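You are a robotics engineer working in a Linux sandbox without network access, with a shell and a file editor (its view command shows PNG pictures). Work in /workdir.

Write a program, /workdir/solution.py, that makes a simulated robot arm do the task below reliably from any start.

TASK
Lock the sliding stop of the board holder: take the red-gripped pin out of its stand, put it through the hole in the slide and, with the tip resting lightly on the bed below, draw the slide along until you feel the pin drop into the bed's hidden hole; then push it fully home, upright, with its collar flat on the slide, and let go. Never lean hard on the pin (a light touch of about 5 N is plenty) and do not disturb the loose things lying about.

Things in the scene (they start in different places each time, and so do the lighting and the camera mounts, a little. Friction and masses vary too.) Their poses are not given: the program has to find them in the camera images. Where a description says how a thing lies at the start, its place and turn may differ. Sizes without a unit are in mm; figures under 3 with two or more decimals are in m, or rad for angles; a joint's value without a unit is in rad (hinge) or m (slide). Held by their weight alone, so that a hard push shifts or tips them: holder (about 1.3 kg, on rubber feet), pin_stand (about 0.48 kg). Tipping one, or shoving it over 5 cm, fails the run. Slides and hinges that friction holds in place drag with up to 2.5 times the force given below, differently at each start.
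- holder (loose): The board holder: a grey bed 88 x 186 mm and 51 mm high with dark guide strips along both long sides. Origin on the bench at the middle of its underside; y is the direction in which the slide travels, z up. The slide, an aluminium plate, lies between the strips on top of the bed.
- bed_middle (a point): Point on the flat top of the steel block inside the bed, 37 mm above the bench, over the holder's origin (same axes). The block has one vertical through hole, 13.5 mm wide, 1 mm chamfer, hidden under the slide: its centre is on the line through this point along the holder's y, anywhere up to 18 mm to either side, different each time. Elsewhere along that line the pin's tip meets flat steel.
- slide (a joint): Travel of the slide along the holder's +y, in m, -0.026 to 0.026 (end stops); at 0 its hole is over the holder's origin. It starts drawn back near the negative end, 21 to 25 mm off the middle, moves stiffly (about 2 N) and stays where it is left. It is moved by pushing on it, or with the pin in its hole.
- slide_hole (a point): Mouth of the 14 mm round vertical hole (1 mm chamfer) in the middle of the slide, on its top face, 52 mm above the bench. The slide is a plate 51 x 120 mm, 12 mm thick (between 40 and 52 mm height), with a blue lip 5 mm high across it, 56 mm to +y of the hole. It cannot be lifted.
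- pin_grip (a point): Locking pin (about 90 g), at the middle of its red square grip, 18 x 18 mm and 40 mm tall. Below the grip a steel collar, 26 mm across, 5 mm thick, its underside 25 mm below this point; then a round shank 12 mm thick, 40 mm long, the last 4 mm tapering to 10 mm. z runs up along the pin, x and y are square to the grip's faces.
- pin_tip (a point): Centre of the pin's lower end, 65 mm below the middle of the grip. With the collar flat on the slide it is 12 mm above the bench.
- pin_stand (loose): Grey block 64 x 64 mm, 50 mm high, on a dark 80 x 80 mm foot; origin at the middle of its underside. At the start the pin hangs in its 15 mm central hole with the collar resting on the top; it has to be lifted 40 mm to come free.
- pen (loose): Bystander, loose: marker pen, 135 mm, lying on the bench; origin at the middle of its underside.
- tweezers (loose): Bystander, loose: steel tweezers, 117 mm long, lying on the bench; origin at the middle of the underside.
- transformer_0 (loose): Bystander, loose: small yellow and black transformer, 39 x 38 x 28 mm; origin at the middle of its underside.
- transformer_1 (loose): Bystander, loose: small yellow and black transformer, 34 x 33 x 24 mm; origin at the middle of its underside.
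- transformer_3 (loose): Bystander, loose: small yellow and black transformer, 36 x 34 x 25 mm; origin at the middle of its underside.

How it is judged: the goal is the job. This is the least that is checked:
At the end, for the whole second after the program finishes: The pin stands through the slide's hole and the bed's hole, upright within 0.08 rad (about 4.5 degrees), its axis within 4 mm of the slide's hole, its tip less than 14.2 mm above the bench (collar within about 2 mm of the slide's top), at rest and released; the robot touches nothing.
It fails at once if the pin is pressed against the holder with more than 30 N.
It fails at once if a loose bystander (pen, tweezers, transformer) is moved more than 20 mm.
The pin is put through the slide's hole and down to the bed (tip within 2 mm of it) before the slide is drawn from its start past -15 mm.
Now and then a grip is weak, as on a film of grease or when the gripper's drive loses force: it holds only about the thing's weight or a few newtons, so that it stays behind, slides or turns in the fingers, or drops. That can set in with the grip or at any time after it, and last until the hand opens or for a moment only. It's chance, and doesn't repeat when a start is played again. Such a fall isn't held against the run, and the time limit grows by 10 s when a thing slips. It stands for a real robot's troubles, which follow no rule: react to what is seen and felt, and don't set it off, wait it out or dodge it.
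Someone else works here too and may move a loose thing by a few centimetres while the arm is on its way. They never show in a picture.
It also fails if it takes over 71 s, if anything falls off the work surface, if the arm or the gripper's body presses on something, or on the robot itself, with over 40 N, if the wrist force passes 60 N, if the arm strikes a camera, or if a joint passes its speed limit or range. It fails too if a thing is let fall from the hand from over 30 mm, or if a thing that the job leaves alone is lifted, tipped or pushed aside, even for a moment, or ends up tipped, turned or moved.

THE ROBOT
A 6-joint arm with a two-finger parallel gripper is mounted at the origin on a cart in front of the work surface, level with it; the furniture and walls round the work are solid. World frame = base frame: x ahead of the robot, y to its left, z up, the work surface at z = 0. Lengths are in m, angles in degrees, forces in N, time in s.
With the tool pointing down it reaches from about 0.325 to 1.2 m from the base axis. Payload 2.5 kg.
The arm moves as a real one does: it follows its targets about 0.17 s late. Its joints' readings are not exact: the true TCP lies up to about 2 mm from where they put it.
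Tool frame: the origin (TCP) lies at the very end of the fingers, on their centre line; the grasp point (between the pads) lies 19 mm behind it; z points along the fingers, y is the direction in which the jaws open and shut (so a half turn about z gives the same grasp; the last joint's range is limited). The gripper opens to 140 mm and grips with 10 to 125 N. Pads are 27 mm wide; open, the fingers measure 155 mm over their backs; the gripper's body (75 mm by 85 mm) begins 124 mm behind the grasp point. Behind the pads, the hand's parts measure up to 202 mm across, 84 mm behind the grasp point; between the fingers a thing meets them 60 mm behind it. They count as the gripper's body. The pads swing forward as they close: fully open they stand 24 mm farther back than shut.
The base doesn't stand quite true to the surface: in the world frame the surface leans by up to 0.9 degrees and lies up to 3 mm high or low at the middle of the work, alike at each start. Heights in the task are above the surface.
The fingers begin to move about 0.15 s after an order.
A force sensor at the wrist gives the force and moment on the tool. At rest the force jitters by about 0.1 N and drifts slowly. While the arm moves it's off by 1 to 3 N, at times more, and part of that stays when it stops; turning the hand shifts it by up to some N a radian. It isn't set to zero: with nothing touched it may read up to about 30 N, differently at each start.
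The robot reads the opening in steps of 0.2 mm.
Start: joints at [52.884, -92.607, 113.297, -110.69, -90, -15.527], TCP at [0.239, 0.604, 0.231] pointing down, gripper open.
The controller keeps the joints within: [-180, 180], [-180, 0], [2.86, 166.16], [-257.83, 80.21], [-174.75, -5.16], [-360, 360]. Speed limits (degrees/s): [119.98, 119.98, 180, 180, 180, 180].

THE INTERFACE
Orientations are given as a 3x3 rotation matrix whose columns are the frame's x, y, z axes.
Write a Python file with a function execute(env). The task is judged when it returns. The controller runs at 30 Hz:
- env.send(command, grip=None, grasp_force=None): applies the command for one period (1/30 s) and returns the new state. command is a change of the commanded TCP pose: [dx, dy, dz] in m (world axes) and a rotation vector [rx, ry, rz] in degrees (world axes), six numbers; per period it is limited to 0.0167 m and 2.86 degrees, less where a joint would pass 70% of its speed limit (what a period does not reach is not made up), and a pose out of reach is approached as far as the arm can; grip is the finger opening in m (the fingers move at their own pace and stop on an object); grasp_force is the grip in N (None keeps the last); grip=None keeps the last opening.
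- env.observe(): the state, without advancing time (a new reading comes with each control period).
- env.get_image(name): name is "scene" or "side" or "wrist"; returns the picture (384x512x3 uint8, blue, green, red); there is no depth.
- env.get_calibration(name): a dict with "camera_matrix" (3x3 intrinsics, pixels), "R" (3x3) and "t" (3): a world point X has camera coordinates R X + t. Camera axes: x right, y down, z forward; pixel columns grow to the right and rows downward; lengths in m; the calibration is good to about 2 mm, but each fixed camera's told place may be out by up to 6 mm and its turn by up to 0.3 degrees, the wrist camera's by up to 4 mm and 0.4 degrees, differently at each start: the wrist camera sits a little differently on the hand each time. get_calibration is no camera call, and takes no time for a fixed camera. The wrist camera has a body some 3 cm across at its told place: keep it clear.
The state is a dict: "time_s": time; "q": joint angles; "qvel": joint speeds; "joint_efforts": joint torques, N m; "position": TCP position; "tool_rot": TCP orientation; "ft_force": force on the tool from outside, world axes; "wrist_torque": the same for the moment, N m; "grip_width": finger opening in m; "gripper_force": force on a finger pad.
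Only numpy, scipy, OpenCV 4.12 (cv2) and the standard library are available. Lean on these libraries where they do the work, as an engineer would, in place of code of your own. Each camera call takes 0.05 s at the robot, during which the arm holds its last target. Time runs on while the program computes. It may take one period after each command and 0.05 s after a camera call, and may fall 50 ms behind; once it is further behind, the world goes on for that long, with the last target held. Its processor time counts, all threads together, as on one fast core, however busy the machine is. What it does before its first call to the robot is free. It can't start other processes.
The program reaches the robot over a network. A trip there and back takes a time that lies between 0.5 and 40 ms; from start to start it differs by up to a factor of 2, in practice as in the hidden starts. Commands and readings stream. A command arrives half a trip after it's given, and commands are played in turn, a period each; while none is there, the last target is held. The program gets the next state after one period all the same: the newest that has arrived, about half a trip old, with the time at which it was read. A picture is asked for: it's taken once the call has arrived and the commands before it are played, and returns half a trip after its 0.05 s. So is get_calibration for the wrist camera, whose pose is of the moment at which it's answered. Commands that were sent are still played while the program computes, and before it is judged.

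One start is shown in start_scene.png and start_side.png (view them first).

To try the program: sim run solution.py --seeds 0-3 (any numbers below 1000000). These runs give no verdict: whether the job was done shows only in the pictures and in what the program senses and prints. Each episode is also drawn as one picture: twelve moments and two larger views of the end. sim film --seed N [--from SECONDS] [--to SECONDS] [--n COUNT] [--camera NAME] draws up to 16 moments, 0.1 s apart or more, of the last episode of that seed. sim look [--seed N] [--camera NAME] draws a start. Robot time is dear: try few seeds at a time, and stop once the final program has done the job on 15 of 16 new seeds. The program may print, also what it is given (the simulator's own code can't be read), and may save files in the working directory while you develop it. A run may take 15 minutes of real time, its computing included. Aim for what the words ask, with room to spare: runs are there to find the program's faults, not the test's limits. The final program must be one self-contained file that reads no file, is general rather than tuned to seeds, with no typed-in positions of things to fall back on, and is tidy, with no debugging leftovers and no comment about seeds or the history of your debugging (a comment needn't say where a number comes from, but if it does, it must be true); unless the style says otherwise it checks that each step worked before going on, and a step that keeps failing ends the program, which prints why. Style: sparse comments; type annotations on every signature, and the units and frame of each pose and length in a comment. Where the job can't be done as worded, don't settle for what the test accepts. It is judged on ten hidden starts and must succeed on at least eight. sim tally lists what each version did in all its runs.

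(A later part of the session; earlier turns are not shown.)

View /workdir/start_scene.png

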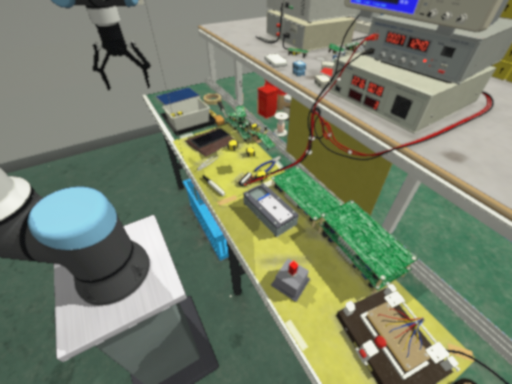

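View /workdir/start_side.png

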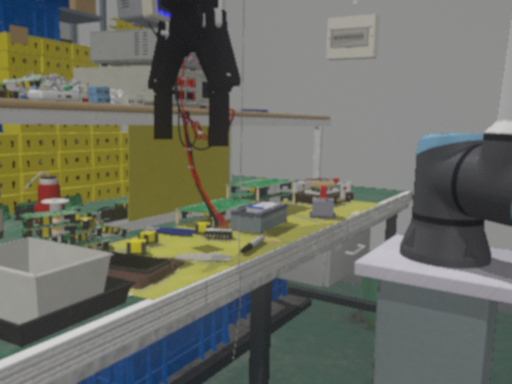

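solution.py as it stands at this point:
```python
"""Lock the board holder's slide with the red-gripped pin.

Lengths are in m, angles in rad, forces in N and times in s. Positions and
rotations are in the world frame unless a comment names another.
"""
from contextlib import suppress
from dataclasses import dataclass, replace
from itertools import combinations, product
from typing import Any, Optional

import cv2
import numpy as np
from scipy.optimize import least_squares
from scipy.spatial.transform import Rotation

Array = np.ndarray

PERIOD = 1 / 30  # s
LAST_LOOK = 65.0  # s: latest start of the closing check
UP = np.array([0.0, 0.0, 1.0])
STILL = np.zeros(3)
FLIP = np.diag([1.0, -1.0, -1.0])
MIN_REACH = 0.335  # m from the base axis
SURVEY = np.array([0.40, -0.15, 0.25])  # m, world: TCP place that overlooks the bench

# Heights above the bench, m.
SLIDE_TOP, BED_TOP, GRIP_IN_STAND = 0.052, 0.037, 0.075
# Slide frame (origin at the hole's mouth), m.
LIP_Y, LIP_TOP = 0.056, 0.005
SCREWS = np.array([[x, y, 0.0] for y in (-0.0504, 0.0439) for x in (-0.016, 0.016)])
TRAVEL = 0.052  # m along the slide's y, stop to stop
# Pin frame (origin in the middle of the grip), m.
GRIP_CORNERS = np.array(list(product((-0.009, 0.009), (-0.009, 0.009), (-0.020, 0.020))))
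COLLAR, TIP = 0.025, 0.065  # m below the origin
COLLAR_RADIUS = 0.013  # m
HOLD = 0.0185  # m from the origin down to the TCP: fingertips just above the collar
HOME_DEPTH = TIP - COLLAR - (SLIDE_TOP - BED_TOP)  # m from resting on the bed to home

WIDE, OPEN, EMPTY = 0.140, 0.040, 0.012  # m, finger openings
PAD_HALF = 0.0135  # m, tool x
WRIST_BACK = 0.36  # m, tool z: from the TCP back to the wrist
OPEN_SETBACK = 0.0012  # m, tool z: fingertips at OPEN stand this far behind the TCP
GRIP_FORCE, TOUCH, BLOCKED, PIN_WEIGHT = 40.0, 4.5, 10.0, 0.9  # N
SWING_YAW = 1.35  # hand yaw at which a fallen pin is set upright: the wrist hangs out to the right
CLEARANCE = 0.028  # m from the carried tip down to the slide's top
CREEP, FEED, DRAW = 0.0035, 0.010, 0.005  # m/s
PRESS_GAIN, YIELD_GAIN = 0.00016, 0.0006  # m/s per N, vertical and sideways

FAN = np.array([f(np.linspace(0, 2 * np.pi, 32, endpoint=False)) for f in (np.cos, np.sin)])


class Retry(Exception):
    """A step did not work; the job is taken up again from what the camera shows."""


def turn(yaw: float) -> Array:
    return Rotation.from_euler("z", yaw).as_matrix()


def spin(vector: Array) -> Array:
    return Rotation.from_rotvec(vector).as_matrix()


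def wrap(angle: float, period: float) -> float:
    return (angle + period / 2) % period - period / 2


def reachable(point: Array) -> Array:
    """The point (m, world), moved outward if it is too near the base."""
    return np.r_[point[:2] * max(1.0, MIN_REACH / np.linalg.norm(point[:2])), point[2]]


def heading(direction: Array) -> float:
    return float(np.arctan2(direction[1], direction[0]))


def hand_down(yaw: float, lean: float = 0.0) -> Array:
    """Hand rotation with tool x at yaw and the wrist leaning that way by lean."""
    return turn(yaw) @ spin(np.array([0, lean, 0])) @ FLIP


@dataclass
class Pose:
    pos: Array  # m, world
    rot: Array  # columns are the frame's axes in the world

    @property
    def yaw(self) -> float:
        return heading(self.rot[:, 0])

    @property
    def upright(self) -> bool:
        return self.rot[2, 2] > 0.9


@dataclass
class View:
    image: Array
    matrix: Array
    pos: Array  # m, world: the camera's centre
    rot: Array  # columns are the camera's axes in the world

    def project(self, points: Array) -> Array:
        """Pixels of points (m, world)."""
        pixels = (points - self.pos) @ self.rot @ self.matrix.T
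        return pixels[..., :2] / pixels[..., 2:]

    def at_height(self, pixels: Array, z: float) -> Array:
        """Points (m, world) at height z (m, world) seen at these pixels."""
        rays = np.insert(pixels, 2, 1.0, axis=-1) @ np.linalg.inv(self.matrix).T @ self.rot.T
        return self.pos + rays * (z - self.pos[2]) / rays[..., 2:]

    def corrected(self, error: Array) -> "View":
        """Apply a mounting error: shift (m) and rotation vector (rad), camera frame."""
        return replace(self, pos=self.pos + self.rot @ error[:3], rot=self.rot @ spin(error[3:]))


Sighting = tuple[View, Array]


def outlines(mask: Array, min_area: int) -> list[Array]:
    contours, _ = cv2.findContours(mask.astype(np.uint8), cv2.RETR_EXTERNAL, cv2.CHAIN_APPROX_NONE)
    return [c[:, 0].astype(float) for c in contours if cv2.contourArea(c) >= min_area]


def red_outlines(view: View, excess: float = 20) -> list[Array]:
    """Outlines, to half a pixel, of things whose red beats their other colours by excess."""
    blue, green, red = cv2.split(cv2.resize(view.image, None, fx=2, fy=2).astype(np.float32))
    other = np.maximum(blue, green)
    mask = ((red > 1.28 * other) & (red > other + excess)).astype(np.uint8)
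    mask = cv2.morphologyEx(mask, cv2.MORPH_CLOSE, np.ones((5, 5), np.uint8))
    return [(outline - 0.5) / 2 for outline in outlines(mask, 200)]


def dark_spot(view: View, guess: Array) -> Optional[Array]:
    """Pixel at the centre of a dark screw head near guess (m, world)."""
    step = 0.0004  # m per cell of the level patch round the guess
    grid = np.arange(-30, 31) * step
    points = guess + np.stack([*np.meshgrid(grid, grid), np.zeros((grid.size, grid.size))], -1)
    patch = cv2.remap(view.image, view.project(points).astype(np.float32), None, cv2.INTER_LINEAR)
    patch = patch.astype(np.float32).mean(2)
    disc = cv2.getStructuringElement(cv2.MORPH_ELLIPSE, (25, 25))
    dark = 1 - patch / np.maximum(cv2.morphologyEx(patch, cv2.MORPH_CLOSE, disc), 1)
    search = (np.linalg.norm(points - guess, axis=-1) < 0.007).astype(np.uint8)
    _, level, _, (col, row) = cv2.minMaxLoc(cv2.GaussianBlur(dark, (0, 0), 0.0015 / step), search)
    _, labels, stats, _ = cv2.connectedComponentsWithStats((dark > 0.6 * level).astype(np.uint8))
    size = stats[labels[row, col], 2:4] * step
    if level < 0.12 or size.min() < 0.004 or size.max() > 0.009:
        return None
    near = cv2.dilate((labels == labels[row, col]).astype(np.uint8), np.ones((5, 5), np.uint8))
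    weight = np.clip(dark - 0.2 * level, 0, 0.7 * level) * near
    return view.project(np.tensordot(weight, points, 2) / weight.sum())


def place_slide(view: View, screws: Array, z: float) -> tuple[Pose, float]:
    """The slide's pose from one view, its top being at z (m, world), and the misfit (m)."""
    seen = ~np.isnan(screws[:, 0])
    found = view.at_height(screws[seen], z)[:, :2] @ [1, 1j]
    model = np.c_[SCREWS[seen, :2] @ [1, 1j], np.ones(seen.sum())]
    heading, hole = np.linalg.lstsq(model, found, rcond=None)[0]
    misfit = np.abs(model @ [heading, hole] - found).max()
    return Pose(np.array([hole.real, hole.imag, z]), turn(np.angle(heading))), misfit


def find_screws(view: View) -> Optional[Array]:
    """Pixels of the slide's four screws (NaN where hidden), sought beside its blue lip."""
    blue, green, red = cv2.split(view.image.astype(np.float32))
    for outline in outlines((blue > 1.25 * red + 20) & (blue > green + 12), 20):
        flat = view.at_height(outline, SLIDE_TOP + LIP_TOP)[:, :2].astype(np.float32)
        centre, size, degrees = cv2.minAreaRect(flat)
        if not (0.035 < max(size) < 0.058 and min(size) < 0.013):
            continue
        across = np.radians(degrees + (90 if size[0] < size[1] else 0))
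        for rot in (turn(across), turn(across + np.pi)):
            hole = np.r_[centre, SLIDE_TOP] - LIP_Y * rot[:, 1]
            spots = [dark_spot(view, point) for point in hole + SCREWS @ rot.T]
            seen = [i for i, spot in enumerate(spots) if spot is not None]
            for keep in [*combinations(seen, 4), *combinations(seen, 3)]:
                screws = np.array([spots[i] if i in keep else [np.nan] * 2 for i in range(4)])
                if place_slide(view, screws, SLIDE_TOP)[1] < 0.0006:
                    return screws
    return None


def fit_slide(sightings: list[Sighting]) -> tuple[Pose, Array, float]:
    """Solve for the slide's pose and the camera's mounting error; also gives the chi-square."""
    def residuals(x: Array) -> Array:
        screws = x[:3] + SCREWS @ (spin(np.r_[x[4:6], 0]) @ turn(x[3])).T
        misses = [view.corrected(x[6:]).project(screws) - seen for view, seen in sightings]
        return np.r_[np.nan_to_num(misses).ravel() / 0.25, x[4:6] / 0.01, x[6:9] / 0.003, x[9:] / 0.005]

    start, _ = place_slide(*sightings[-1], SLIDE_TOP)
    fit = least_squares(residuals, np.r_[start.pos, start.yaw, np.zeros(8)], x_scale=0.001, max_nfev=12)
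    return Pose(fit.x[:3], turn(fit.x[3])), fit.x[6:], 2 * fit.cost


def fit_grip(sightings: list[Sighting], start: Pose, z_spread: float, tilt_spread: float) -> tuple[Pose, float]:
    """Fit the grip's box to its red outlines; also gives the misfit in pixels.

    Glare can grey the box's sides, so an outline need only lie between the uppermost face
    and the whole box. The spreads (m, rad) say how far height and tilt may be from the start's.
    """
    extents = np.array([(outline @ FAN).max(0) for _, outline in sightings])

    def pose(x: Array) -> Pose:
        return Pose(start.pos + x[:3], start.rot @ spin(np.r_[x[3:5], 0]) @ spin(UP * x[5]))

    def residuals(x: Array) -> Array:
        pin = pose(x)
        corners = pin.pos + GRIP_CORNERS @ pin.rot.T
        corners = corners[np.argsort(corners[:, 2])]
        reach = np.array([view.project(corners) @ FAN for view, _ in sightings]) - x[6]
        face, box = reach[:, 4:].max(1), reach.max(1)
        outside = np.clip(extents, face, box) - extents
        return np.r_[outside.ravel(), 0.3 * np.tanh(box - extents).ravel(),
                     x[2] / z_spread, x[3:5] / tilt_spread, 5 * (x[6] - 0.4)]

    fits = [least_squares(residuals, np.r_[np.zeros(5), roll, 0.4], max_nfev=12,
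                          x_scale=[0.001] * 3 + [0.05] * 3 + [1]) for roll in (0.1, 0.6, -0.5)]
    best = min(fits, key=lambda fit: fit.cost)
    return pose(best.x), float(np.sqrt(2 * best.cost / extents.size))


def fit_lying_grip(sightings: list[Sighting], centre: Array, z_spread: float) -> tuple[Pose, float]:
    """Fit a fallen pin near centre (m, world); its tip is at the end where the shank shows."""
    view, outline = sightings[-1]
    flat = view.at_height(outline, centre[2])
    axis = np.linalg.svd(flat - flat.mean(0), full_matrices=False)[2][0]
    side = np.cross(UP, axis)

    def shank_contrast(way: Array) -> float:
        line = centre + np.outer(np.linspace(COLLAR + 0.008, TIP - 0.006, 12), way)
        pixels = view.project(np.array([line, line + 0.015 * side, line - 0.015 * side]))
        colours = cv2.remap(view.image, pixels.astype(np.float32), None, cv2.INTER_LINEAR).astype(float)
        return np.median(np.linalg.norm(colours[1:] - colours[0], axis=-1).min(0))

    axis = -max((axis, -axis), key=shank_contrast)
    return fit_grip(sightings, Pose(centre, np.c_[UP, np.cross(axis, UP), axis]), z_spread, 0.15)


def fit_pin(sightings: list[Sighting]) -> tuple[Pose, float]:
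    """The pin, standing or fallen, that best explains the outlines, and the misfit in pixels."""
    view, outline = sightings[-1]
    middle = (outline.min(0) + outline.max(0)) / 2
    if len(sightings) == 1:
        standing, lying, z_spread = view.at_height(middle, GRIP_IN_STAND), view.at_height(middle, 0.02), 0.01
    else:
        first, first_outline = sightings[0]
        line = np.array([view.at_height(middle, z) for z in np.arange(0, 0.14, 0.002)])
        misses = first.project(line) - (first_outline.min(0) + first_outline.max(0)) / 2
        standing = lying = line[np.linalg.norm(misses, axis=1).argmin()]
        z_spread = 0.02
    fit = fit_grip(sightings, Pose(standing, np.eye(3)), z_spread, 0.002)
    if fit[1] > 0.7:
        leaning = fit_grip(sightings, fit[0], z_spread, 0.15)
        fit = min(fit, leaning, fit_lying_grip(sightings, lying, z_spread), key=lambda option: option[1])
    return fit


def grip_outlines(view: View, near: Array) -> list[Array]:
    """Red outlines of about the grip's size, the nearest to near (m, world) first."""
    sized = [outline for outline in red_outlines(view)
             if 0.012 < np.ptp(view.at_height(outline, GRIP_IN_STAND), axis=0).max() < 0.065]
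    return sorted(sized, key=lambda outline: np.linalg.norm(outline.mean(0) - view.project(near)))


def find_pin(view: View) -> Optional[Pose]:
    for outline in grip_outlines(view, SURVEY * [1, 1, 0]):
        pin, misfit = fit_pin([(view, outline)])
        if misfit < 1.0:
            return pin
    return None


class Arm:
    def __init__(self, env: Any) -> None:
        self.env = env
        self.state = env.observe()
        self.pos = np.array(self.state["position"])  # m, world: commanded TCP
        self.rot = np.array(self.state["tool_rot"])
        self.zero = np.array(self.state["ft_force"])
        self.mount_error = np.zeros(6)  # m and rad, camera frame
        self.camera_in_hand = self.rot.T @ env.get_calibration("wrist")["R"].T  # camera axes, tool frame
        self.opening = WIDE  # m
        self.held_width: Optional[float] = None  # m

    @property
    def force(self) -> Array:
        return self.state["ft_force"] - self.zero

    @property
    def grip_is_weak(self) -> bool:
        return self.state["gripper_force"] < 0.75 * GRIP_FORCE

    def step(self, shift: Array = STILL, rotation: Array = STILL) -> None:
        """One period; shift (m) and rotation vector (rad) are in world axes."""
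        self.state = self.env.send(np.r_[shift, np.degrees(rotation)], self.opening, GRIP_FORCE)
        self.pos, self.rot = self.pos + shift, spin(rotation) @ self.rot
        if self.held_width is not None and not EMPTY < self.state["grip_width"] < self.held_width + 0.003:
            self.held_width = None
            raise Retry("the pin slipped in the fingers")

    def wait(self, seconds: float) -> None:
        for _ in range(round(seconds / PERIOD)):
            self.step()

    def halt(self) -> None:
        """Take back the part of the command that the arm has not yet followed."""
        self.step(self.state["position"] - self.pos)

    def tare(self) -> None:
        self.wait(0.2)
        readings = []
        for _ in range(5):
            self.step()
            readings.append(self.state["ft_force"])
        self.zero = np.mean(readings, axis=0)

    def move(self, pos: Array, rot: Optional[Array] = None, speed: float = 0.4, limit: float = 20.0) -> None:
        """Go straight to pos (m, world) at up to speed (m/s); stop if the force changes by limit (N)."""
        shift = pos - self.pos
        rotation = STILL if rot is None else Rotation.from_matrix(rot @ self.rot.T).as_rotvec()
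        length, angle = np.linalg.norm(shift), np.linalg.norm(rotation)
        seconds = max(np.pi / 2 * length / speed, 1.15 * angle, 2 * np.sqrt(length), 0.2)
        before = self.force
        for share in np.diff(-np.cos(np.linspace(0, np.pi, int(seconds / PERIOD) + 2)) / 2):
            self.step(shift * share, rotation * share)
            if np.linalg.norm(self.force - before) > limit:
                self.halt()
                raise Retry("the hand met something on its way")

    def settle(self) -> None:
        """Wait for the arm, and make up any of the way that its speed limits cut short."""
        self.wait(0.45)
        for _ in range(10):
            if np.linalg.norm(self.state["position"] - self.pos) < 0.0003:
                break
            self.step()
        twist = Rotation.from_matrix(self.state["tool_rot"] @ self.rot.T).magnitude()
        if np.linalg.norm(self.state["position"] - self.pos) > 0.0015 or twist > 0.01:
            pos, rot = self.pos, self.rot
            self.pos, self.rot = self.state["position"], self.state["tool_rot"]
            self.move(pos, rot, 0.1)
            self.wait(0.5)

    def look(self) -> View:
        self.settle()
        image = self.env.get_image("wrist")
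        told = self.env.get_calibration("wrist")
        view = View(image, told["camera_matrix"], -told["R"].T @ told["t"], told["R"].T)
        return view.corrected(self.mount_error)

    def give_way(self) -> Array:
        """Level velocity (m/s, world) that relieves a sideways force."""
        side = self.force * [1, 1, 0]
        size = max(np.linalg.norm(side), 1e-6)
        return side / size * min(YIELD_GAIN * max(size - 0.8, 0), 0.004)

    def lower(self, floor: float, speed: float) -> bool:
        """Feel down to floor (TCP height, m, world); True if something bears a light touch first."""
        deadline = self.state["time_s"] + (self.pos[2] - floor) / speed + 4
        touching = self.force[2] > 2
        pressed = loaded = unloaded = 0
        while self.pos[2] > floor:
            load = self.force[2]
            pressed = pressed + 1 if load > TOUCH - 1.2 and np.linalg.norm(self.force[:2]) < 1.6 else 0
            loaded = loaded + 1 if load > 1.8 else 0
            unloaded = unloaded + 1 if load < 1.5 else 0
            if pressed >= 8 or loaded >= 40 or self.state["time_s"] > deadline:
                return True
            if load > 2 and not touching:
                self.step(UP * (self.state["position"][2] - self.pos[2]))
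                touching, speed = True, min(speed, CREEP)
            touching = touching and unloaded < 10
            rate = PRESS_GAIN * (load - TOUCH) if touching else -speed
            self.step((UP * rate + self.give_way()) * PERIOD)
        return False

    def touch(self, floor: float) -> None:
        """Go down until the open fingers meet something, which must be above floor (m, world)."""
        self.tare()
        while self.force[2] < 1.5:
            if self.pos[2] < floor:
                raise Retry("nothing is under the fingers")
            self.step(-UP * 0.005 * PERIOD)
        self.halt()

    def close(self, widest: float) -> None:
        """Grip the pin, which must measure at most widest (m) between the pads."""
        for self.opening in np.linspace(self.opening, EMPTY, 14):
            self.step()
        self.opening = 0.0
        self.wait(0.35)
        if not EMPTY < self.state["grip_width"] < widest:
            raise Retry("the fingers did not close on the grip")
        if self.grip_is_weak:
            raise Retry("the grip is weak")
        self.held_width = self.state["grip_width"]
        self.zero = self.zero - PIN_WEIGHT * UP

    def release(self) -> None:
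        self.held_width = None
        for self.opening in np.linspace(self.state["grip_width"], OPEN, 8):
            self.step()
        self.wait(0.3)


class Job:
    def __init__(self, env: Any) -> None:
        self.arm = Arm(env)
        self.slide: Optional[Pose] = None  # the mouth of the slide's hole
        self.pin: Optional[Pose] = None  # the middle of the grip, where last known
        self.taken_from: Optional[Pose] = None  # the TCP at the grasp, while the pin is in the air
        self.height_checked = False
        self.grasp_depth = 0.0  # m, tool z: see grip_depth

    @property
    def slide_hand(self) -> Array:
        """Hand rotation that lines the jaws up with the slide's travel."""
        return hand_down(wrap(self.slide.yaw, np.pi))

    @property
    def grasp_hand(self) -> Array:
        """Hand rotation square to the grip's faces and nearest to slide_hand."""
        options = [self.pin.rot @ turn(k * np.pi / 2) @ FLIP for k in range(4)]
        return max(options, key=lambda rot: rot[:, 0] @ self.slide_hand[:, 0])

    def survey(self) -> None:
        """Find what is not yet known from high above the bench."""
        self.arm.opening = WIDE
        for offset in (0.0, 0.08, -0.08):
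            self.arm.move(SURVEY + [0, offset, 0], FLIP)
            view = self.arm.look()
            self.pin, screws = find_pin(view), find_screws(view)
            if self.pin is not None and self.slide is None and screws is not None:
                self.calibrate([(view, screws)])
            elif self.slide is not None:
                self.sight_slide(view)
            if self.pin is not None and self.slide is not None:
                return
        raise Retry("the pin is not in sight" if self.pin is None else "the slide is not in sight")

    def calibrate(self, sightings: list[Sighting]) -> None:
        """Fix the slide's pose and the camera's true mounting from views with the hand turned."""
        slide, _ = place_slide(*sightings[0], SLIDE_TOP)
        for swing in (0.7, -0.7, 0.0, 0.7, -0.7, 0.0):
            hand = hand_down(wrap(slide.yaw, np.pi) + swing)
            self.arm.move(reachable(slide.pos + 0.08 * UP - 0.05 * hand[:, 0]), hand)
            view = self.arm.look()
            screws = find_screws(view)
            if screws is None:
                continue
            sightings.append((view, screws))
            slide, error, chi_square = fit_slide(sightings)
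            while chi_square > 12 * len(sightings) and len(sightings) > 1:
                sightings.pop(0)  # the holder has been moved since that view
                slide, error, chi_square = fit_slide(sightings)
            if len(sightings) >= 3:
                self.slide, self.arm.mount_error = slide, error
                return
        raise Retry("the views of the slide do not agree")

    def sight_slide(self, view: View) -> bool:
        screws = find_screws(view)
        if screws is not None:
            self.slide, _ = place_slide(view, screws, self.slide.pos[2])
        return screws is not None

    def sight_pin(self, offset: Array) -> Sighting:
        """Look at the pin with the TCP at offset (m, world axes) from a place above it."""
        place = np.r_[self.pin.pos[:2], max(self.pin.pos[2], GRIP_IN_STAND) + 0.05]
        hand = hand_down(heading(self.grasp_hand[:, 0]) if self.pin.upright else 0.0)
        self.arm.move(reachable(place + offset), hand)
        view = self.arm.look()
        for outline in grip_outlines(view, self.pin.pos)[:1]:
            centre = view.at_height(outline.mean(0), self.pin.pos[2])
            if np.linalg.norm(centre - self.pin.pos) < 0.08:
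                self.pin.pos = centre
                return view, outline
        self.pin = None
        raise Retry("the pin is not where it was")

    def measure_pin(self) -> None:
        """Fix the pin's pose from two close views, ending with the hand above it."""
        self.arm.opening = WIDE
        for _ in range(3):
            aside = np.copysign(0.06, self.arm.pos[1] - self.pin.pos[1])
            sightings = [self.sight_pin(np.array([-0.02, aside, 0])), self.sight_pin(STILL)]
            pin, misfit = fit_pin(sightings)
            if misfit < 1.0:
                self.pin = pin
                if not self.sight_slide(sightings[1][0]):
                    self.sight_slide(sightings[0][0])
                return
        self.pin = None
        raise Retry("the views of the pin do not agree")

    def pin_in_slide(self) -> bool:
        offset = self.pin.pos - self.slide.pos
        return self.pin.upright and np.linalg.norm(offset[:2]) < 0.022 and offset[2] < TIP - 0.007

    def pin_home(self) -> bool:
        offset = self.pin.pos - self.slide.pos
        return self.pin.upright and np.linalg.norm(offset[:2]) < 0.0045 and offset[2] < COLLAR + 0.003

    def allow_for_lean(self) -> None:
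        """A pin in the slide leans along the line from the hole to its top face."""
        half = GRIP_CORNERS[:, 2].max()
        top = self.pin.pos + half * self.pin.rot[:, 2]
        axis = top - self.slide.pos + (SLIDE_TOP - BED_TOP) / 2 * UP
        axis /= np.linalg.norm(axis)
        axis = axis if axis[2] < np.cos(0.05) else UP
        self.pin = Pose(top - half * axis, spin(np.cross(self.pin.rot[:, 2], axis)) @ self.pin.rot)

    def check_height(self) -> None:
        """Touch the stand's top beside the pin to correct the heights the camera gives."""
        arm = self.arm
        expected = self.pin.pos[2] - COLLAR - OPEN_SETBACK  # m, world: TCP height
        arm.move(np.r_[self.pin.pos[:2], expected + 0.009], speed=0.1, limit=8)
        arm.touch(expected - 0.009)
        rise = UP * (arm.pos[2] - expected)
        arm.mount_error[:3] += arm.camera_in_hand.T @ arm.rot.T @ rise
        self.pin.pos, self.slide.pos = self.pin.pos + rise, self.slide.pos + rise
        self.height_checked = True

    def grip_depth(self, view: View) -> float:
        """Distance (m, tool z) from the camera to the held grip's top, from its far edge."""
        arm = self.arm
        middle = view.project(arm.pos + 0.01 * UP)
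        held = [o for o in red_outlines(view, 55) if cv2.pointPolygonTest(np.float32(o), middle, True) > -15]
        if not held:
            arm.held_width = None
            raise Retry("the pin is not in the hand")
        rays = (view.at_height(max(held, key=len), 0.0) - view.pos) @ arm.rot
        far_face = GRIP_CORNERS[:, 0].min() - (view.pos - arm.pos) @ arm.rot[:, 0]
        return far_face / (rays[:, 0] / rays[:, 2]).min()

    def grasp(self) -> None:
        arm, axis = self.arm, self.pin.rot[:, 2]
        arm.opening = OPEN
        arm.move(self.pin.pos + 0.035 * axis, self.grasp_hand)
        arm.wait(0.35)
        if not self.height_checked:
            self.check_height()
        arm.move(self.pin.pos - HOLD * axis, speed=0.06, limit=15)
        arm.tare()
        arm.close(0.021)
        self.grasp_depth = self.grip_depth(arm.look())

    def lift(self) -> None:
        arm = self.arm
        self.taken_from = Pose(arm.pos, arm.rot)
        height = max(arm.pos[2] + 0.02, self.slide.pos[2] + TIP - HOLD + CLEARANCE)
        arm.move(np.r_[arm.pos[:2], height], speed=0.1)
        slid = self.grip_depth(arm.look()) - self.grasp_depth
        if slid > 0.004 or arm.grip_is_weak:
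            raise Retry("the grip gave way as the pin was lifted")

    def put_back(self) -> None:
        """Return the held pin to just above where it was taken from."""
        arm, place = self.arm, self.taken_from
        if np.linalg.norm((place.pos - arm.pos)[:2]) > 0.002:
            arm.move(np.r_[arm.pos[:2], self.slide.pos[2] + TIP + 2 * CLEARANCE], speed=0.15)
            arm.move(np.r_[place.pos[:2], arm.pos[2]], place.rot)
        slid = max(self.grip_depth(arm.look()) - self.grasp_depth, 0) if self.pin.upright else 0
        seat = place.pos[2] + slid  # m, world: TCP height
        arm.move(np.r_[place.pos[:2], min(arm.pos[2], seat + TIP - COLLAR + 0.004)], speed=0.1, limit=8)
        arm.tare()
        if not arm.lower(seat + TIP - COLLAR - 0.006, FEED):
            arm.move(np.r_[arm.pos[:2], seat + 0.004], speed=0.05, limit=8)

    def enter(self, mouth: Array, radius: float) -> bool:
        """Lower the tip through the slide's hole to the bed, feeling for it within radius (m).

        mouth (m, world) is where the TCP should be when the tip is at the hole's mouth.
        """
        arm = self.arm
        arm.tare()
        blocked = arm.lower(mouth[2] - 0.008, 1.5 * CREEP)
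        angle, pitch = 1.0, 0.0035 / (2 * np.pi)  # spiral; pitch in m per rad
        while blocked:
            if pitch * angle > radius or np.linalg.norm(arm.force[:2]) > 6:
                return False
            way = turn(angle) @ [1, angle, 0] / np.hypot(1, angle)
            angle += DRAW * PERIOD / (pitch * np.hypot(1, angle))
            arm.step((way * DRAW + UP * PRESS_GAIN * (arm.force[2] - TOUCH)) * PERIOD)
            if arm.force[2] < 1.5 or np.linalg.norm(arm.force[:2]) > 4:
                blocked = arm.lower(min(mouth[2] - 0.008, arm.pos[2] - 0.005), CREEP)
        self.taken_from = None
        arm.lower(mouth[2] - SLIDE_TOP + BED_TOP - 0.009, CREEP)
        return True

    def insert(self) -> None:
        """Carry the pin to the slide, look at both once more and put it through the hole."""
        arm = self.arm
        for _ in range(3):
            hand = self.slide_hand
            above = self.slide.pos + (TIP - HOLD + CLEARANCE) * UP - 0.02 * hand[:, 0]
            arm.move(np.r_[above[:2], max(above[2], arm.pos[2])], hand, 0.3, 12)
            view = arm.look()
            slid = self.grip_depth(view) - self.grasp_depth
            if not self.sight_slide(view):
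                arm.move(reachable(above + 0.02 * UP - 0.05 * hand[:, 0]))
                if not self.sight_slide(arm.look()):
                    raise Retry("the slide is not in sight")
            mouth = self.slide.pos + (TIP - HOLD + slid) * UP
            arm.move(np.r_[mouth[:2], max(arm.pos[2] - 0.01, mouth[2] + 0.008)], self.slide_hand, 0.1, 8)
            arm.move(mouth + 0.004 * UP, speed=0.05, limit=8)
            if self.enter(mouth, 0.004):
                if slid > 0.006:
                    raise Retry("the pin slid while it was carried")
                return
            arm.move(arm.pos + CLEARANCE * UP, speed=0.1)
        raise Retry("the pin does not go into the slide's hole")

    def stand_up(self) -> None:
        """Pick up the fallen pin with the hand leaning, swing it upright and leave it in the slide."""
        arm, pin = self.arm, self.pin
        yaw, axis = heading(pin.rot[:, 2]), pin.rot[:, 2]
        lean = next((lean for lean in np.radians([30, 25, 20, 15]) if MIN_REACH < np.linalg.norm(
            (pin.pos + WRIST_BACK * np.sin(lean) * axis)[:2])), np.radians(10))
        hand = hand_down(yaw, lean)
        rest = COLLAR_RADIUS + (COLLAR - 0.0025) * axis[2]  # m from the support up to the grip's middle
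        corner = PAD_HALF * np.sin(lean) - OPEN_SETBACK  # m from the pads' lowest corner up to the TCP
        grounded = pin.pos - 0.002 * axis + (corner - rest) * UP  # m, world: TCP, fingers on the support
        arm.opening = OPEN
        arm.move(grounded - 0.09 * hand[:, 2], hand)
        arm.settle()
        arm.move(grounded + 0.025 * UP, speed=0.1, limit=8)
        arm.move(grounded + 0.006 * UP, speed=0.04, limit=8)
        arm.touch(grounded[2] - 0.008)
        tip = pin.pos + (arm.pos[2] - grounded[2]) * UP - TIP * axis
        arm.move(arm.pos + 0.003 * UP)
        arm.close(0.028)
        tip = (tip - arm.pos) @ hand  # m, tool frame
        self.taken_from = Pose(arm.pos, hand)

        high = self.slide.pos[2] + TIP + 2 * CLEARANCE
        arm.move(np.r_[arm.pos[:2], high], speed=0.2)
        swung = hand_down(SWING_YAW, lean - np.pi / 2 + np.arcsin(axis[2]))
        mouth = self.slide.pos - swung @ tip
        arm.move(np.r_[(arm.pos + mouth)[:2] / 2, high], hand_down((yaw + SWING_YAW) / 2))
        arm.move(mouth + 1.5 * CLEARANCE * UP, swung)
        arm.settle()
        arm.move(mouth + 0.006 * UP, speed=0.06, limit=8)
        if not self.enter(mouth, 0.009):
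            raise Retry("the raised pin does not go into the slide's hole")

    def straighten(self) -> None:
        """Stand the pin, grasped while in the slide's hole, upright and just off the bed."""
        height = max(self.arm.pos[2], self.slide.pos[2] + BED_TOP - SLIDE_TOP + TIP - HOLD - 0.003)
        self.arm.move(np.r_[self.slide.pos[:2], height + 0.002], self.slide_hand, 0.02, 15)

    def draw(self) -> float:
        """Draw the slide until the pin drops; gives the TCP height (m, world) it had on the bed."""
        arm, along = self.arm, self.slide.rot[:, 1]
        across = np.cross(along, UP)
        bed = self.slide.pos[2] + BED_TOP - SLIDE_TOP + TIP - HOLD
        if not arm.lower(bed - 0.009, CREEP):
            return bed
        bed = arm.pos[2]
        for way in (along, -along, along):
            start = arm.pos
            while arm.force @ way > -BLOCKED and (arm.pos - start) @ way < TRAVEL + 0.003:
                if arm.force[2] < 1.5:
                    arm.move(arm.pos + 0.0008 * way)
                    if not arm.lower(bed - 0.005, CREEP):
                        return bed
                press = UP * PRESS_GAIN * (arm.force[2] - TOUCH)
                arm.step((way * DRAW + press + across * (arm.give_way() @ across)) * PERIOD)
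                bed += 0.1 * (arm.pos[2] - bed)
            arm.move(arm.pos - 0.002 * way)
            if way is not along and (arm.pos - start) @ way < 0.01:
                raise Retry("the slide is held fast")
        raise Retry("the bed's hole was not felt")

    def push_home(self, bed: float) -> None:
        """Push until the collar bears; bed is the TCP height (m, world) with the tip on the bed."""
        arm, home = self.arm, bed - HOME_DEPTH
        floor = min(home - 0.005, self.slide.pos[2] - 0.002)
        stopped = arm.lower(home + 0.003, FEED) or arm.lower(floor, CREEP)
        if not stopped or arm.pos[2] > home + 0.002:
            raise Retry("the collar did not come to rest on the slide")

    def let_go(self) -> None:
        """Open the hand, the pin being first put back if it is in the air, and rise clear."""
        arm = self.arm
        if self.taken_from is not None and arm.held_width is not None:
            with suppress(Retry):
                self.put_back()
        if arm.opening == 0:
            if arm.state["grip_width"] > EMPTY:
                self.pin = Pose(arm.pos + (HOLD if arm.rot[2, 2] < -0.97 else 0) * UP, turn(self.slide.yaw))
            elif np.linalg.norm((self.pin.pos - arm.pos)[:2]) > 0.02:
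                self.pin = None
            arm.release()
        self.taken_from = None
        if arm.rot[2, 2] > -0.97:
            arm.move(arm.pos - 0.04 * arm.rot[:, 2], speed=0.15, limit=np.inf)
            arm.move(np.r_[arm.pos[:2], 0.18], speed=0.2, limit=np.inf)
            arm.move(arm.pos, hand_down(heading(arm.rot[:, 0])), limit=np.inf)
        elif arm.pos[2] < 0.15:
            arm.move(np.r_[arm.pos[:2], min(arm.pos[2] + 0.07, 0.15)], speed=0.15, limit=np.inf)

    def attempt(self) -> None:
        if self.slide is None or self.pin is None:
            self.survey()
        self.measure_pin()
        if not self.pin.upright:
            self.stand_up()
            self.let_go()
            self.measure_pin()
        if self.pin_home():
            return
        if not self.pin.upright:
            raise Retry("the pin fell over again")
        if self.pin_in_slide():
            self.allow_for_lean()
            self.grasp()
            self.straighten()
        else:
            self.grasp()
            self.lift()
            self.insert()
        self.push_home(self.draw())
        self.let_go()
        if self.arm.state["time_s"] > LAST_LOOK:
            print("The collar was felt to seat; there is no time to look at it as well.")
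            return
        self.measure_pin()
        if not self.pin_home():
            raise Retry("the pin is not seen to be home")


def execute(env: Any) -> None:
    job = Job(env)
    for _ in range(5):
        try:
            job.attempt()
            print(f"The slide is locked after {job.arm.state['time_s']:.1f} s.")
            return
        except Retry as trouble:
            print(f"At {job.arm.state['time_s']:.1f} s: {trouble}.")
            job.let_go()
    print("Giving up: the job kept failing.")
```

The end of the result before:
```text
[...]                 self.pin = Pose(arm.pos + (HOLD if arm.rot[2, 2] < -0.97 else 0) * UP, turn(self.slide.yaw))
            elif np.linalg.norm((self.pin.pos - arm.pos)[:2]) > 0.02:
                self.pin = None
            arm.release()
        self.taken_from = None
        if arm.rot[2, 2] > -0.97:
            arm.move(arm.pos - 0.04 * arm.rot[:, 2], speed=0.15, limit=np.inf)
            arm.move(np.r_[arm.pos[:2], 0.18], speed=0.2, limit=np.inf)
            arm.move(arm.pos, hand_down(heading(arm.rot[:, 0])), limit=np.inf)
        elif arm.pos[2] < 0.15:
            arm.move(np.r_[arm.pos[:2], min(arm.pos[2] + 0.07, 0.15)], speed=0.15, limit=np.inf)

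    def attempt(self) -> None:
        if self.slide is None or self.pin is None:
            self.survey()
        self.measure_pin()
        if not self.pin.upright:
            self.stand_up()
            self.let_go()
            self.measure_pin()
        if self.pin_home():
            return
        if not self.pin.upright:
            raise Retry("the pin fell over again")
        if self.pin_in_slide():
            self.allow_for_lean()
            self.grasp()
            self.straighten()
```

```bash
cd /workdir; python3 - <<'E'
s=open('solution.py').read()
def sub(a,b):
    global s
    assert s.count(a)==1,(a,s.count(a)); s=s.replace(a,b)
def block(a,b,new):
    global s
    i=s.index(a);j=s.index(b,i) if b else len(s); s=s[:i]+new+s[j:]
s=s.replace("TIP - HOLD","HANG")
sub("HOME_DEPTH = TIP - COLLAR - (SLIDE_TOP - BED_TOP)  # m from resting on the bed to home",
"HANG = TIP - HOLD  # m from the TCP down to the held pin's tip\nSHANK = TIP - COLLAR  # m")
sub("SLIDE_TOP, BED_TOP, GRIP_IN_STAND = 0.052, 0.037, 0.075\n# Slide frame (origin at the hole's mouth), m.\n","SLIDE_TOP, GRIP_IN_STAND = 0.052, 0.075\n# Slide frame (origin at the hole's mouth), m.\nBED_DEPTH = 0.015\n")
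sub("(SLIDE_TOP - BED_TOP) / 2 * UP","BED_DEPTH / 2 * UP");sub("- SLIDE_TOP + BED_TOP","- BED_DEPTH");s=s.replace("+ BED_TOP - SLIDE_TOP","- BED_DEPTH")
sub("bed - HOME_DEPTH","bed - (SHANK - BED_DEPTH)");s=s.replace("seat + TIP - COLLAR","seat + SHANK")
sub("FAN = np","# Unit directions in the image along which outlines are compared.\nFAN = np")
sub("Sighting = tuple[View, Array]","Sighting = tuple[View, Array]  # a view and the pixels at which a thing shows in it")
sub("def red_outlines(",'''def red_outlines(''')
sub("def dark_spot(",'''def red_round(view: View, point: Array, inset: float) -> Optional[Array]:
    """The strongly red outline that holds point (m, world) at least inset pixels inside it."""
    pixel = view.project(point)
    found = [o for o in red_outlines(view, 50) if cv2.pointPolygonTest(np.float32(o), pixel, True) > inset]
    return max(found, key=len, default=None)


def dark_spot(''')
block("    def grip_depth","    def put_back",'''    def grip_depth(self) -> tuple[float, View]:
        """Distance (m, tool z) from the camera to the held grip's top, from its far edge in a new view."""
        arm = self.arm
        view = arm.look()
        outline = red_round(view, arm.pos + 0.01 * UP, -15)
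        if outline is None:
            raise Retry("the pin is not seen in the hand")
        rays = (view.at_height(outline, 0.0) - view.pos) @ arm.rot
        far_face = -GRIP_HALF - (view.pos - arm.pos) @ arm.rot[:, 0]  # m, tool x, from the camera
        return far_face / (rays[:, 0] / rays[:, 2]).min(), view

    def measure_slip(self) -> View:
        depth, view = self.grip_depth()
        self.slid = depth - self.grasp_depth
        return view

    def grasp(self) -> None:
        arm, axis = self.arm, self.pin.rot[:, 2]
        arm.opening = OPEN
        arm.move(self.pin.pos + 0.035 * axis, self.grasp_hand)
        if red_round(arm.look(), self.pin.pos + GRIP_TOP * axis, 4) is None:
            raise Retry("the pin has been moved")
        if not self.height_checked:
            self.check_height()
        arm.move(self.pin.pos - HOLD * axis, speed=0.06, limit=15)
        arm.tare()
        arm.close(0.021)
        self.grasp_depth, _ = self.grip_depth()

    def lift(self) -> None:
        arm = self.arm
        self.taken_from = Pose(arm.pos, arm.rot)
        height = max(arm.pos[2] + 0.02, self.slide.pos[2] + HANG + CLEARANCE)
        arm.move(np.r_[arm.pos[:2], height], speed=0.1)
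        self.measure_slip()
        if self.slid > 0.004 or arm.grip_is_weak:
            raise Retry("the grip gave way as the pin was lifted")

''')
sub('''        slid = max(self.grip_depth(arm.look()) - self.grasp_depth, 0) if self.pin.upright else 0
        seat = place.pos[2] + slid ''','''        seat = place.pos[2] + max(self.slid, 0) ''')
sub('''            view = arm.look()
            slid = self.grip_depth(view) - self.grasp_depth
            if not self.sight_slide(view):''','''            if not self.sight_slide(self.measure_slip()):''')
sub("(HANG + slid) * UP","(HANG + self.slid) * UP  # m, world: TCP");sub("if slid > 0.006","if self.slid > 0.006")
sub("- 0.02 * hand[:, 0]\n","- 0.02 * hand[:, 0]  # m, world: TCP\n")
sub("see grip_depth\n","see grip_depth\n        self.slid = 0.0  # m, tool z: how far the pin has slid out since the grasp\n")
sub("        self.taken_from = None\n        if arm.rot","        self.taken_from, self.slid = None, 0.0\n        if arm.rot")
sub("GRIP_CORNERS = np.array(list(product((-0.009, 0.009), (-0.009, 0.009), (-0.020, 0.020))))","GRIP_HALF, GRIP_TOP = 0.009, 0.020\nGRIP_CORNERS = np.array(list(product((-1, 1), repeat=3))) * [GRIP_HALF, GRIP_HALF, GRIP_TOP]")
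sub("        half = GRIP_CORNERS[:, 2].max()\n","");sub("+ half * self.pin.rot[:, 2]","+ GRIP_TOP * self.pin.rot[:, 2]  # m, world");sub("top - half * axis","top - GRIP_TOP * axis")
sub('''    def close(self''','''    def ease_fingers(self, opening: float, periods: int) -> None:
        """Bring the fingers gradually to opening (m)."""
        for width in np.linspace(self.state["grip_width"], opening, periods):
            self.opening = width
            self.step()

    def close(self''')
sub('''        for self.opening in np.linspace(self.opening, EMPTY, 14):
            self.step()
''',"        self.ease_fingers(EMPTY, 14)\n")
sub('''        for self.opening in np.linspace(self.state["grip_width"], OPEN, 8):
            self.step()
''',"        self.ease_fingers(OPEN, 8)\n")
block("        lean = next(","        hand = hand_down(yaw, lean)",'''        for lean in np.radians([30, 25, 20, 15, 10]):
            wrist = pin.pos + WRIST_BACK * np.sin(lean) * axis  # m, world (x and y only)
            if np.linalg.norm(wrist[:2]) > MIN_REACH:
                break
''')
sub("* UP - TIP * axis\n","* UP - TIP * axis  # m, world\n")
sub("high = self.slide.pos[2] + TIP + 2 * CLEARANCE\n","high = self.slide.pos[2] + TIP + 2 * CLEARANCE  # m, world: TCP height\n")
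sub("swung @ tip\n","swung @ tip  # m, world: TCP\n")
sub("bed = self.slide.pos[2] - BED_DEPTH + HANG\n","bed = self.slide.pos[2] - BED_DEPTH + HANG  # m, world: TCP height\n")
sub('''            raise Retry("the collar did not come to rest on the slide")
''','''            raise Retry("the collar did not come to rest on the slide")
        print(f"The pin went {1000 * (bed - arm.pos[2]):.1f} mm into the bed and bears {arm.force[2]:.1f} N.")
''')
sub("SWING_YAW = 1.35  # hand yaw","SWING_YAW = 1.35  # rad, world: hand yaw")
open('solution.py','w').write(s)
E
python3 -m pyflakes solution.py 2>&1 | head; awk 'length>120' solution.py; grep -n "BED_TOP\|DBG\|HOME_DEPTH" solution.py; sed -n 18,55p solution.py; tail -40 solution.py; sim run solution.py --seeds 100-107
```

```text
PERIOD = 1 / 30  # s
LAST_LOOK = 65.0  # s: latest start of the closing check
UP = np.array([0.0, 0.0, 1.0])
STILL = np.zeros(3)
FLIP = np.diag([1.0, -1.0, -1.0])
MIN_REACH = 0.335  # m from the base axis
SURVEY = np.array([0.40, -0.15, 0.25])  # m, world: TCP place that overlooks the bench

# Heights above the bench, m.
SLIDE_TOP, GRIP_IN_STAND = 0.052, 0.075
# Slide frame (origin at the hole's mouth), m.
BED_DEPTH = 0.015
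LIP_Y, LIP_TOP = 0.056, 0.005
SCREWS = np.array([[x, y, 0.0] for y in (-0.0504, 0.0439) for x in (-0.016, 0.016)])
TRAVEL = 0.052  # m along the slide's y, stop to stop
# Pin frame (origin in the middle of the grip), m.
GRIP_HALF, GRIP_TOP = 0.009, 0.020
GRIP_CORNERS = np.array(list(product((-1, 1), repeat=3))) * [GRIP_HALF, GRIP_HALF, GRIP_TOP]
COLLAR, TIP = 0.025, 0.065  # m below the origin
COLLAR_RADIUS = 0.013  # m
HOLD = 0.0185  # m from the origin down to the TCP: fingertips just above the collar
HANG = TIP - HOLD  # m from the TCP down to the held pin's tip
SHANK = TIP - COLLAR  # m

WIDE, OPEN, EMPTY = 0.140, 0.040, 0.012  # m, finger openings
PAD_HALF = 0.0135  # m, tool x
WRIST_BACK = 0.36  # m, tool z: from the TCP back to the wrist
OPEN_SETBACK = 0.0012  # m, tool z: fingertips at OPEN stand this far behind the TCP
GRIP_FORCE, TOUCH, BLOCKED, PIN_WEIGHT = 40.0, 4.5, 10.0, 0.9  # N
SWING_YAW = 1.35  # rad, world: hand yaw at which a fallen pin is set upright: the wrist hangs out to the right
CLEARANCE = 0.028  # m from the carried tip down to the slide's top
CREEP, FEED, DRAW = 0.0035, 0.010, 0.005  # m/s
PRESS_GAIN, YIELD_GAIN = 0.00016, 0.0006  # m/s per N, vertical and sideways

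# Unit directions in the image along which outlines are compared.
FAN = np.array([f(np.linspace(0, 2 * np.pi, 32, endpoint=False)) for f in (np.cos, np.sin)])


        if self.slide is None or self.pin is None:
            self.survey()
        self.measure_pin()
        if not self.pin.upright:
            self.stand_up()
            self.let_go()
            self.measure_pin()
        if self.pin_home():
            return
        if not self.pin.upright:
            raise Retry("the pin fell over again")
        if self.pin_in_slide():
            self.allow_for_lean()
            self.grasp()
            self.straighten()
        else:
            self.grasp()
            self.lift()
            self.insert()
        self.push_home(self.draw())
        self.let_go()
        if self.arm.state["time_s"] > LAST_LOOK:
            print("The collar was felt to seat; there is no time to look at it as well.")
            return
        self.measure_pin()
        if not self.pin_home():
            raise Retry("the pin is not seen to be home")


def execute(env: Any) -> None:
    job = Job(env)
    for _ in range(5):
        try:
            job.attempt()
            print(f"The slide is locked after {job.arm.state['time_s']:.1f} s.")
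            return
        except Retry as trouble:
            print(f"At {job.arm.state['time_s']:.1f} s: {trouble}.")
            job.let_go()
    print("Giving up: the job kept failing.")
seed 100: ran (41.19 s, 0.11 s of it while the program computed)
  peaks (forces smoothed over 0.04 s; joint_speed as a share of its limit): {'wrist_N': 10.73, 'joint_speed': 0.55}
  printed:
    The pin went 24.8 mm into the bed and bears 4.6 N.
    The slide is locked after 39.8 s.
seed 101: ran (43.98 s, 0.06 s of it while the program computed)
  peaks (forces smoothed over 0.04 s; joint_speed as a share of its limit): {'wrist_N': 8.48, 'joint_speed': 0.55}
  printed:
    The pin went 24.7 mm into the bed and bears 4.3 N.
    The slide is locked after 42.6 s.
seed 102: ran (45.18 s, 0.06 s of it while the program computed)
  peaks (forces smoothed over 0.04 s; joint_speed as a share of its limit): {'wrist_N': 8.39, 'joint_speed': 0.55}; upsets: ['holder was moved 26 mm at 4.1 s']
  printed:
    The pin went 24.7 mm into the bed and bears 4.7 N.
    The slide is locked after 43.8 s.
seed 103: ran (40.28 s, 0.16 s of it while the program computed)
  peaks (forces smoothed over 0.04 s; joint_speed as a share of its limit): {'wrist_N': 8.51, 'joint_speed': 0.55}; upsets: ['holder was moved 18 mm at 4.1 s']
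  printed:
    The pin went 24.5 mm into the bed and bears 4.0 N.
    The slide is locked after 38.9 s.
seed 104: ran (39.16 s, 0.11 s of it while the program computed)
  peaks (forces smoothed over 0.04 s; joint_speed as a share of its limit): {'wrist_N': 8.36, 'joint_speed': 0.55}
  printed:
    The pin went 24.8 mm into the bed and bears 4.1 N.
    The slide is locked after 37.8 s.
seed 105: ran (40.37 s, 0.05 s of it while the program computed)
  peaks (forces smoothed over 0.04 s; joint_speed as a share of its limit): {'wrist_N': 8.42, 'joint_speed': 0.55}; upsets: ['holder was moved 29 mm at 4.3 s']
  printed:
    The pin went 24.8 mm into the bed and bears 4.2 N.
    The slide is locked after 39.0 s.
seed 106: ran (39.51 s, 0.05 s of it while the program computed)
  peaks (forces smoothed over 0.04 s; joint_speed as a share of its limit): {'wrist_N': 9.66, 'joint_speed': 0.55}
  printed:
    The pin went 24.6 mm into the bed and bears 4.2 N.
    The slide is locked after 38.1 s.
seed 107: ran (42.15 s, 0.05 s of it while the program computed)
  peaks (forces smoothed over 0.04 s; joint_speed as a share of its limit): {'wrist_N': 7.38, 'joint_speed': 0.55}
  printed:
    The pin went 24.6 mm into the bed and bears 4.2 N.
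    The slide is locked after 40.8 s.
seed 100 drawn, picture: /workdir/pics/film_36_100.png
seed 101 drawn, picture: /workdir/pics/film_36_101.png
seed 102 drawn, picture: /workdir/pics/film_36_102.png
seed 103 drawn, picture: /workdir/pics/film_36_103.png
seed 104 drawn, picture: /workdir/pics/film_36_104.png
seed 105 drawn, picture: /workdir/pics/film_36_105.png
seed 106 drawn, picture: /workdir/pics/film_36_106.png
seed 107 drawn, picture: /workdir/pics/film_36_107.png
8 run
```

```bash
cd /workdir; sim tally | tail -15; md5sum solution.py; ls pics | grep '_1[01][0-9]'
```

```text
version 1, probe.py: 1 runs, on seeds 0; peak wrist force 0 N, highest fall 0 mm, largest shift of a thing to be left alone 0 mm
version 2, probe.py: 1 runs, on seeds 0; peak wrist force 2 N, highest fall 0 mm, largest shift of a thing to be left alone 0 mm
version 3, dev.py: 1 runs, on seeds 1; peak wrist force 1 N, highest fall 0 mm, largest shift of a thing to be left alone 0 mm
version 4, dev.py: 1 runs, on seeds 1; peak wrist force 1 N, highest fall 0 mm, largest shift of a thing to be left alone 0 mm
version 5, dev.py: 1 runs, on seeds 1; peak wrist force 8 N, highest fall 0 mm, largest shift of a thing to be left alone 0 mm
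version 6, dev.py: 8 runs, on seeds 2-9; peak wrist force 11 N, highest fall 0 mm, largest shift of a thing to be left alone 0 mm
version 7, dev.py: 10 runs, on seeds 9-18; peak wrist force 10 N, highest fall 41 mm, largest shift of a thing to be left alone 0 mm
version 8, dev.py: 2 runs, on seeds 20-21; peak wrist force 9 N, highest fall 65 mm, largest shift of a thing to be left alone 0 mm
version 9, dev.py: 3 runs, on seeds 21-23; peak wrist force 9 N, highest fall 46 mm, largest shift of a thing to be left alone 0 mm
version 10, solution.py as it stands: 8 runs, on seeds 100-107; peak wrist force 11 N, highest fall 0 mm, largest shift of a thing to be left alone 0 mm
304508afa88b5effb3a2e3854f8a1ead  solution.py
film_36_100.png
film_36_101.png
film_36_102.png
film_36_103.png
film_36_104.png
film_36_105.png
film_36_106.png
film_36_107.png
```

```bash
cd /workdir; sim run solution.py --seeds 108-115 | grep -v drawn; sim tally | tail -1; python3 - <<'E'
import cv2,glob,numpy as np
o=[]
for s in range(100,116):
    im=cv2.imread(sorted(glob.glob(f'pics/film_*_{s}.png'))[-1])
    t=np.hstack([im[820:1000,170:420],cv2.resize(im[830:980,800:1010],(252,180))]);cv2.putText(t,str(s),(4,20),0,.7,(255,0,255),2);o.append(t)
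cv2.imwrite('t.png',np.vstack([np.hstack(o[i:i+4]) for i in range(0,16,4)]))
E
```

View /workdir/t.png

```text
seed 108: ran (44.79 s, 0.05 s of it while the program computed)
  peaks (forces smoothed over 0.04 s; joint_speed as a share of its limit): {'wrist_N': 7.5, 'joint_speed': 0.55}; upsets: ['holder was moved 27 mm at 4.1 s']
  printed:
    The pin went 24.7 mm into the bed and bears 4.3 N.
    The slide is locked after 43.4 s.
seed 109: ran (42.63 s)
  peaks (forces smoothed over 0.04 s; joint_speed as a share of its limit): {'wrist_N': 10.18, 'joint_speed': 0.55}
  printed:
    The pin went 24.6 mm into the bed and bears 4.7 N.
    The slide is locked after 41.3 s.
seed 110: ran (48.08 s, 0.12 s of it while the program computed)
  peaks (forces smoothed over 0.04 s; joint_speed as a share of its limit): {'wrist_N': 9.6, 'joint_speed': 0.55}
  printed:
    At 15.5 s: the grip is weak.
    The pin went 24.5 mm into the bed and bears 4.3 N.
    The slide is locked after 46.7 s.
seed 111: ran (40.27 s, 0.06 s of it while the program computed)
  peaks (forces smoothed over 0.04 s; joint_speed as a share of its limit): {'wrist_N': 6.95, 'joint_speed': 0.55}
  printed:
    The pin went 24.7 mm into the bed and bears 4.5 N.
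    The slide is locked after 38.9 s.
seed 112: ran (51.53 s, 0.05 s of it while the program computed)
  peaks (forces smoothed over 0.04 s; joint_speed as a share of its limit): {'wrist_N': 7.98, 'joint_speed': 0.58}
  printed:
    At 15.3 s: the grip is weak.
    The pin went 24.8 mm into the bed and bears 4.5 N.
    The slide is locked after 50.2 s.
seed 113: ran (38.78 s, 0.05 s of it while the program computed)
  peaks (forces smoothed over 0.04 s; joint_speed as a share of its limit): {'wrist_N': 12.04, 'joint_speed': 0.55}
  printed:
    The pin went 24.7 mm into the bed and bears 4.5 N.
    The slide is locked after 37.4 s.
seed 114: ran (40.12 s, 0.05 s of it while the program computed)
  peaks (forces smoothed over 0.04 s; joint_speed as a share of its limit): {'wrist_N': 8.81, 'joint_speed': 0.55}
  printed:
    The pin went 24.6 mm into the bed and bears 4.6 N.
    The slide is locked after 38.7 s.
seed 115: ran (40.33 s)
  peaks (forces smoothed over 0.04 s; joint_speed as a share of its limit): {'wrist_N': 9.26, 'joint_speed': 0.55}
  printed:
    The pin went 24.5 mm into the bed and bears 4.3 N.
    The slide is locked after 39.0 s.
8 run
version 10, solution.py as it stands: 16 runs, on seeds 100-115; peak wrist force 12 N, highest fall 0 mm, largest shift of a thing to be left alone 0 mm
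```

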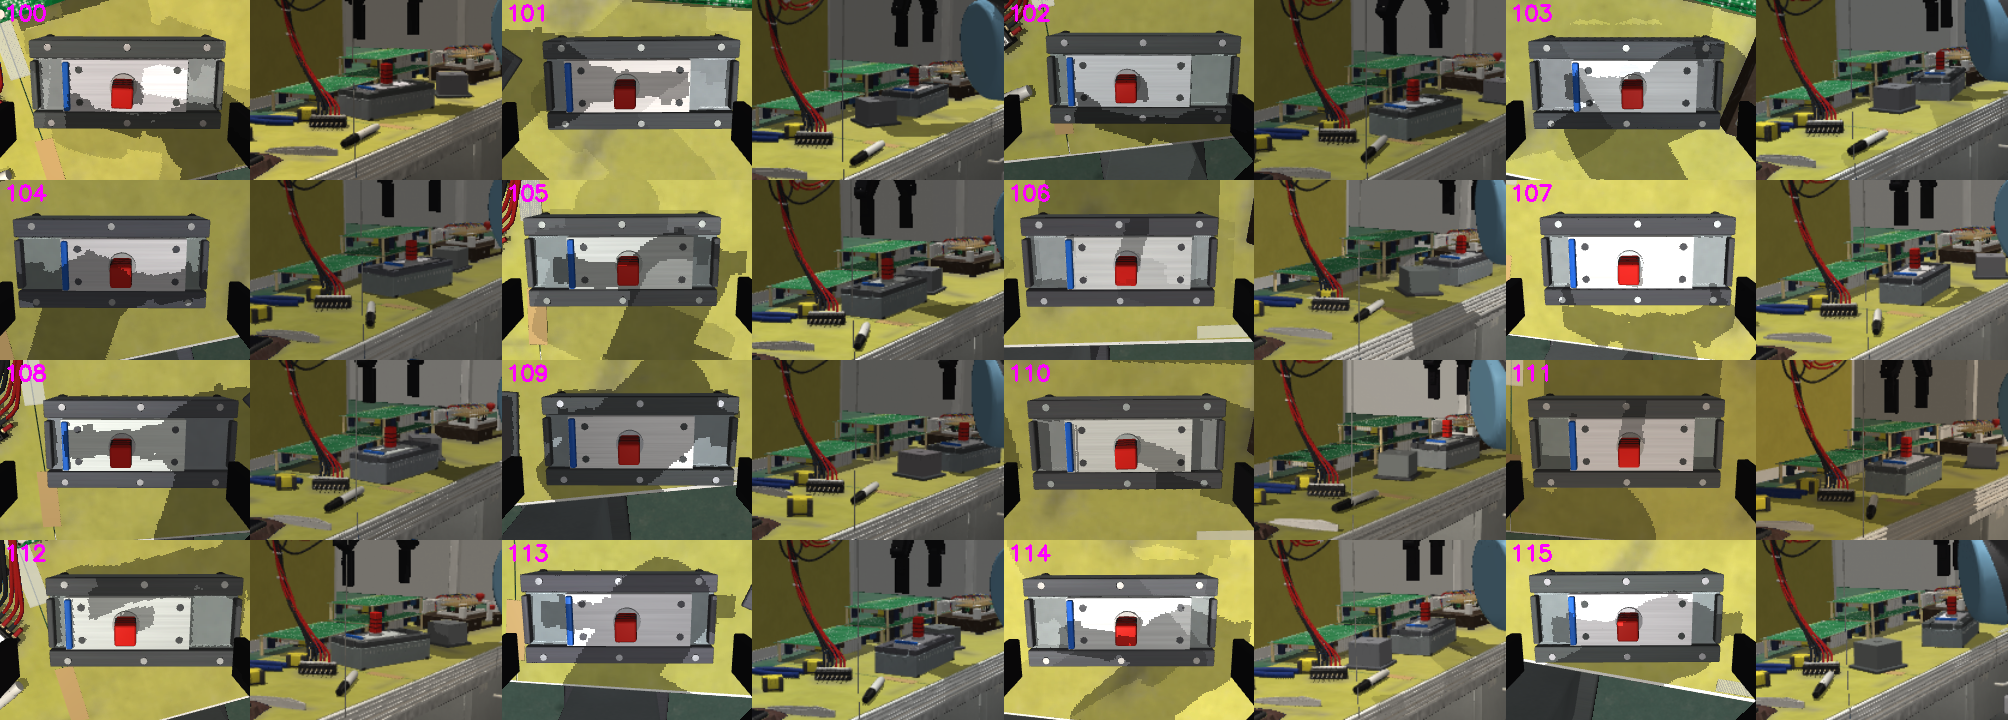

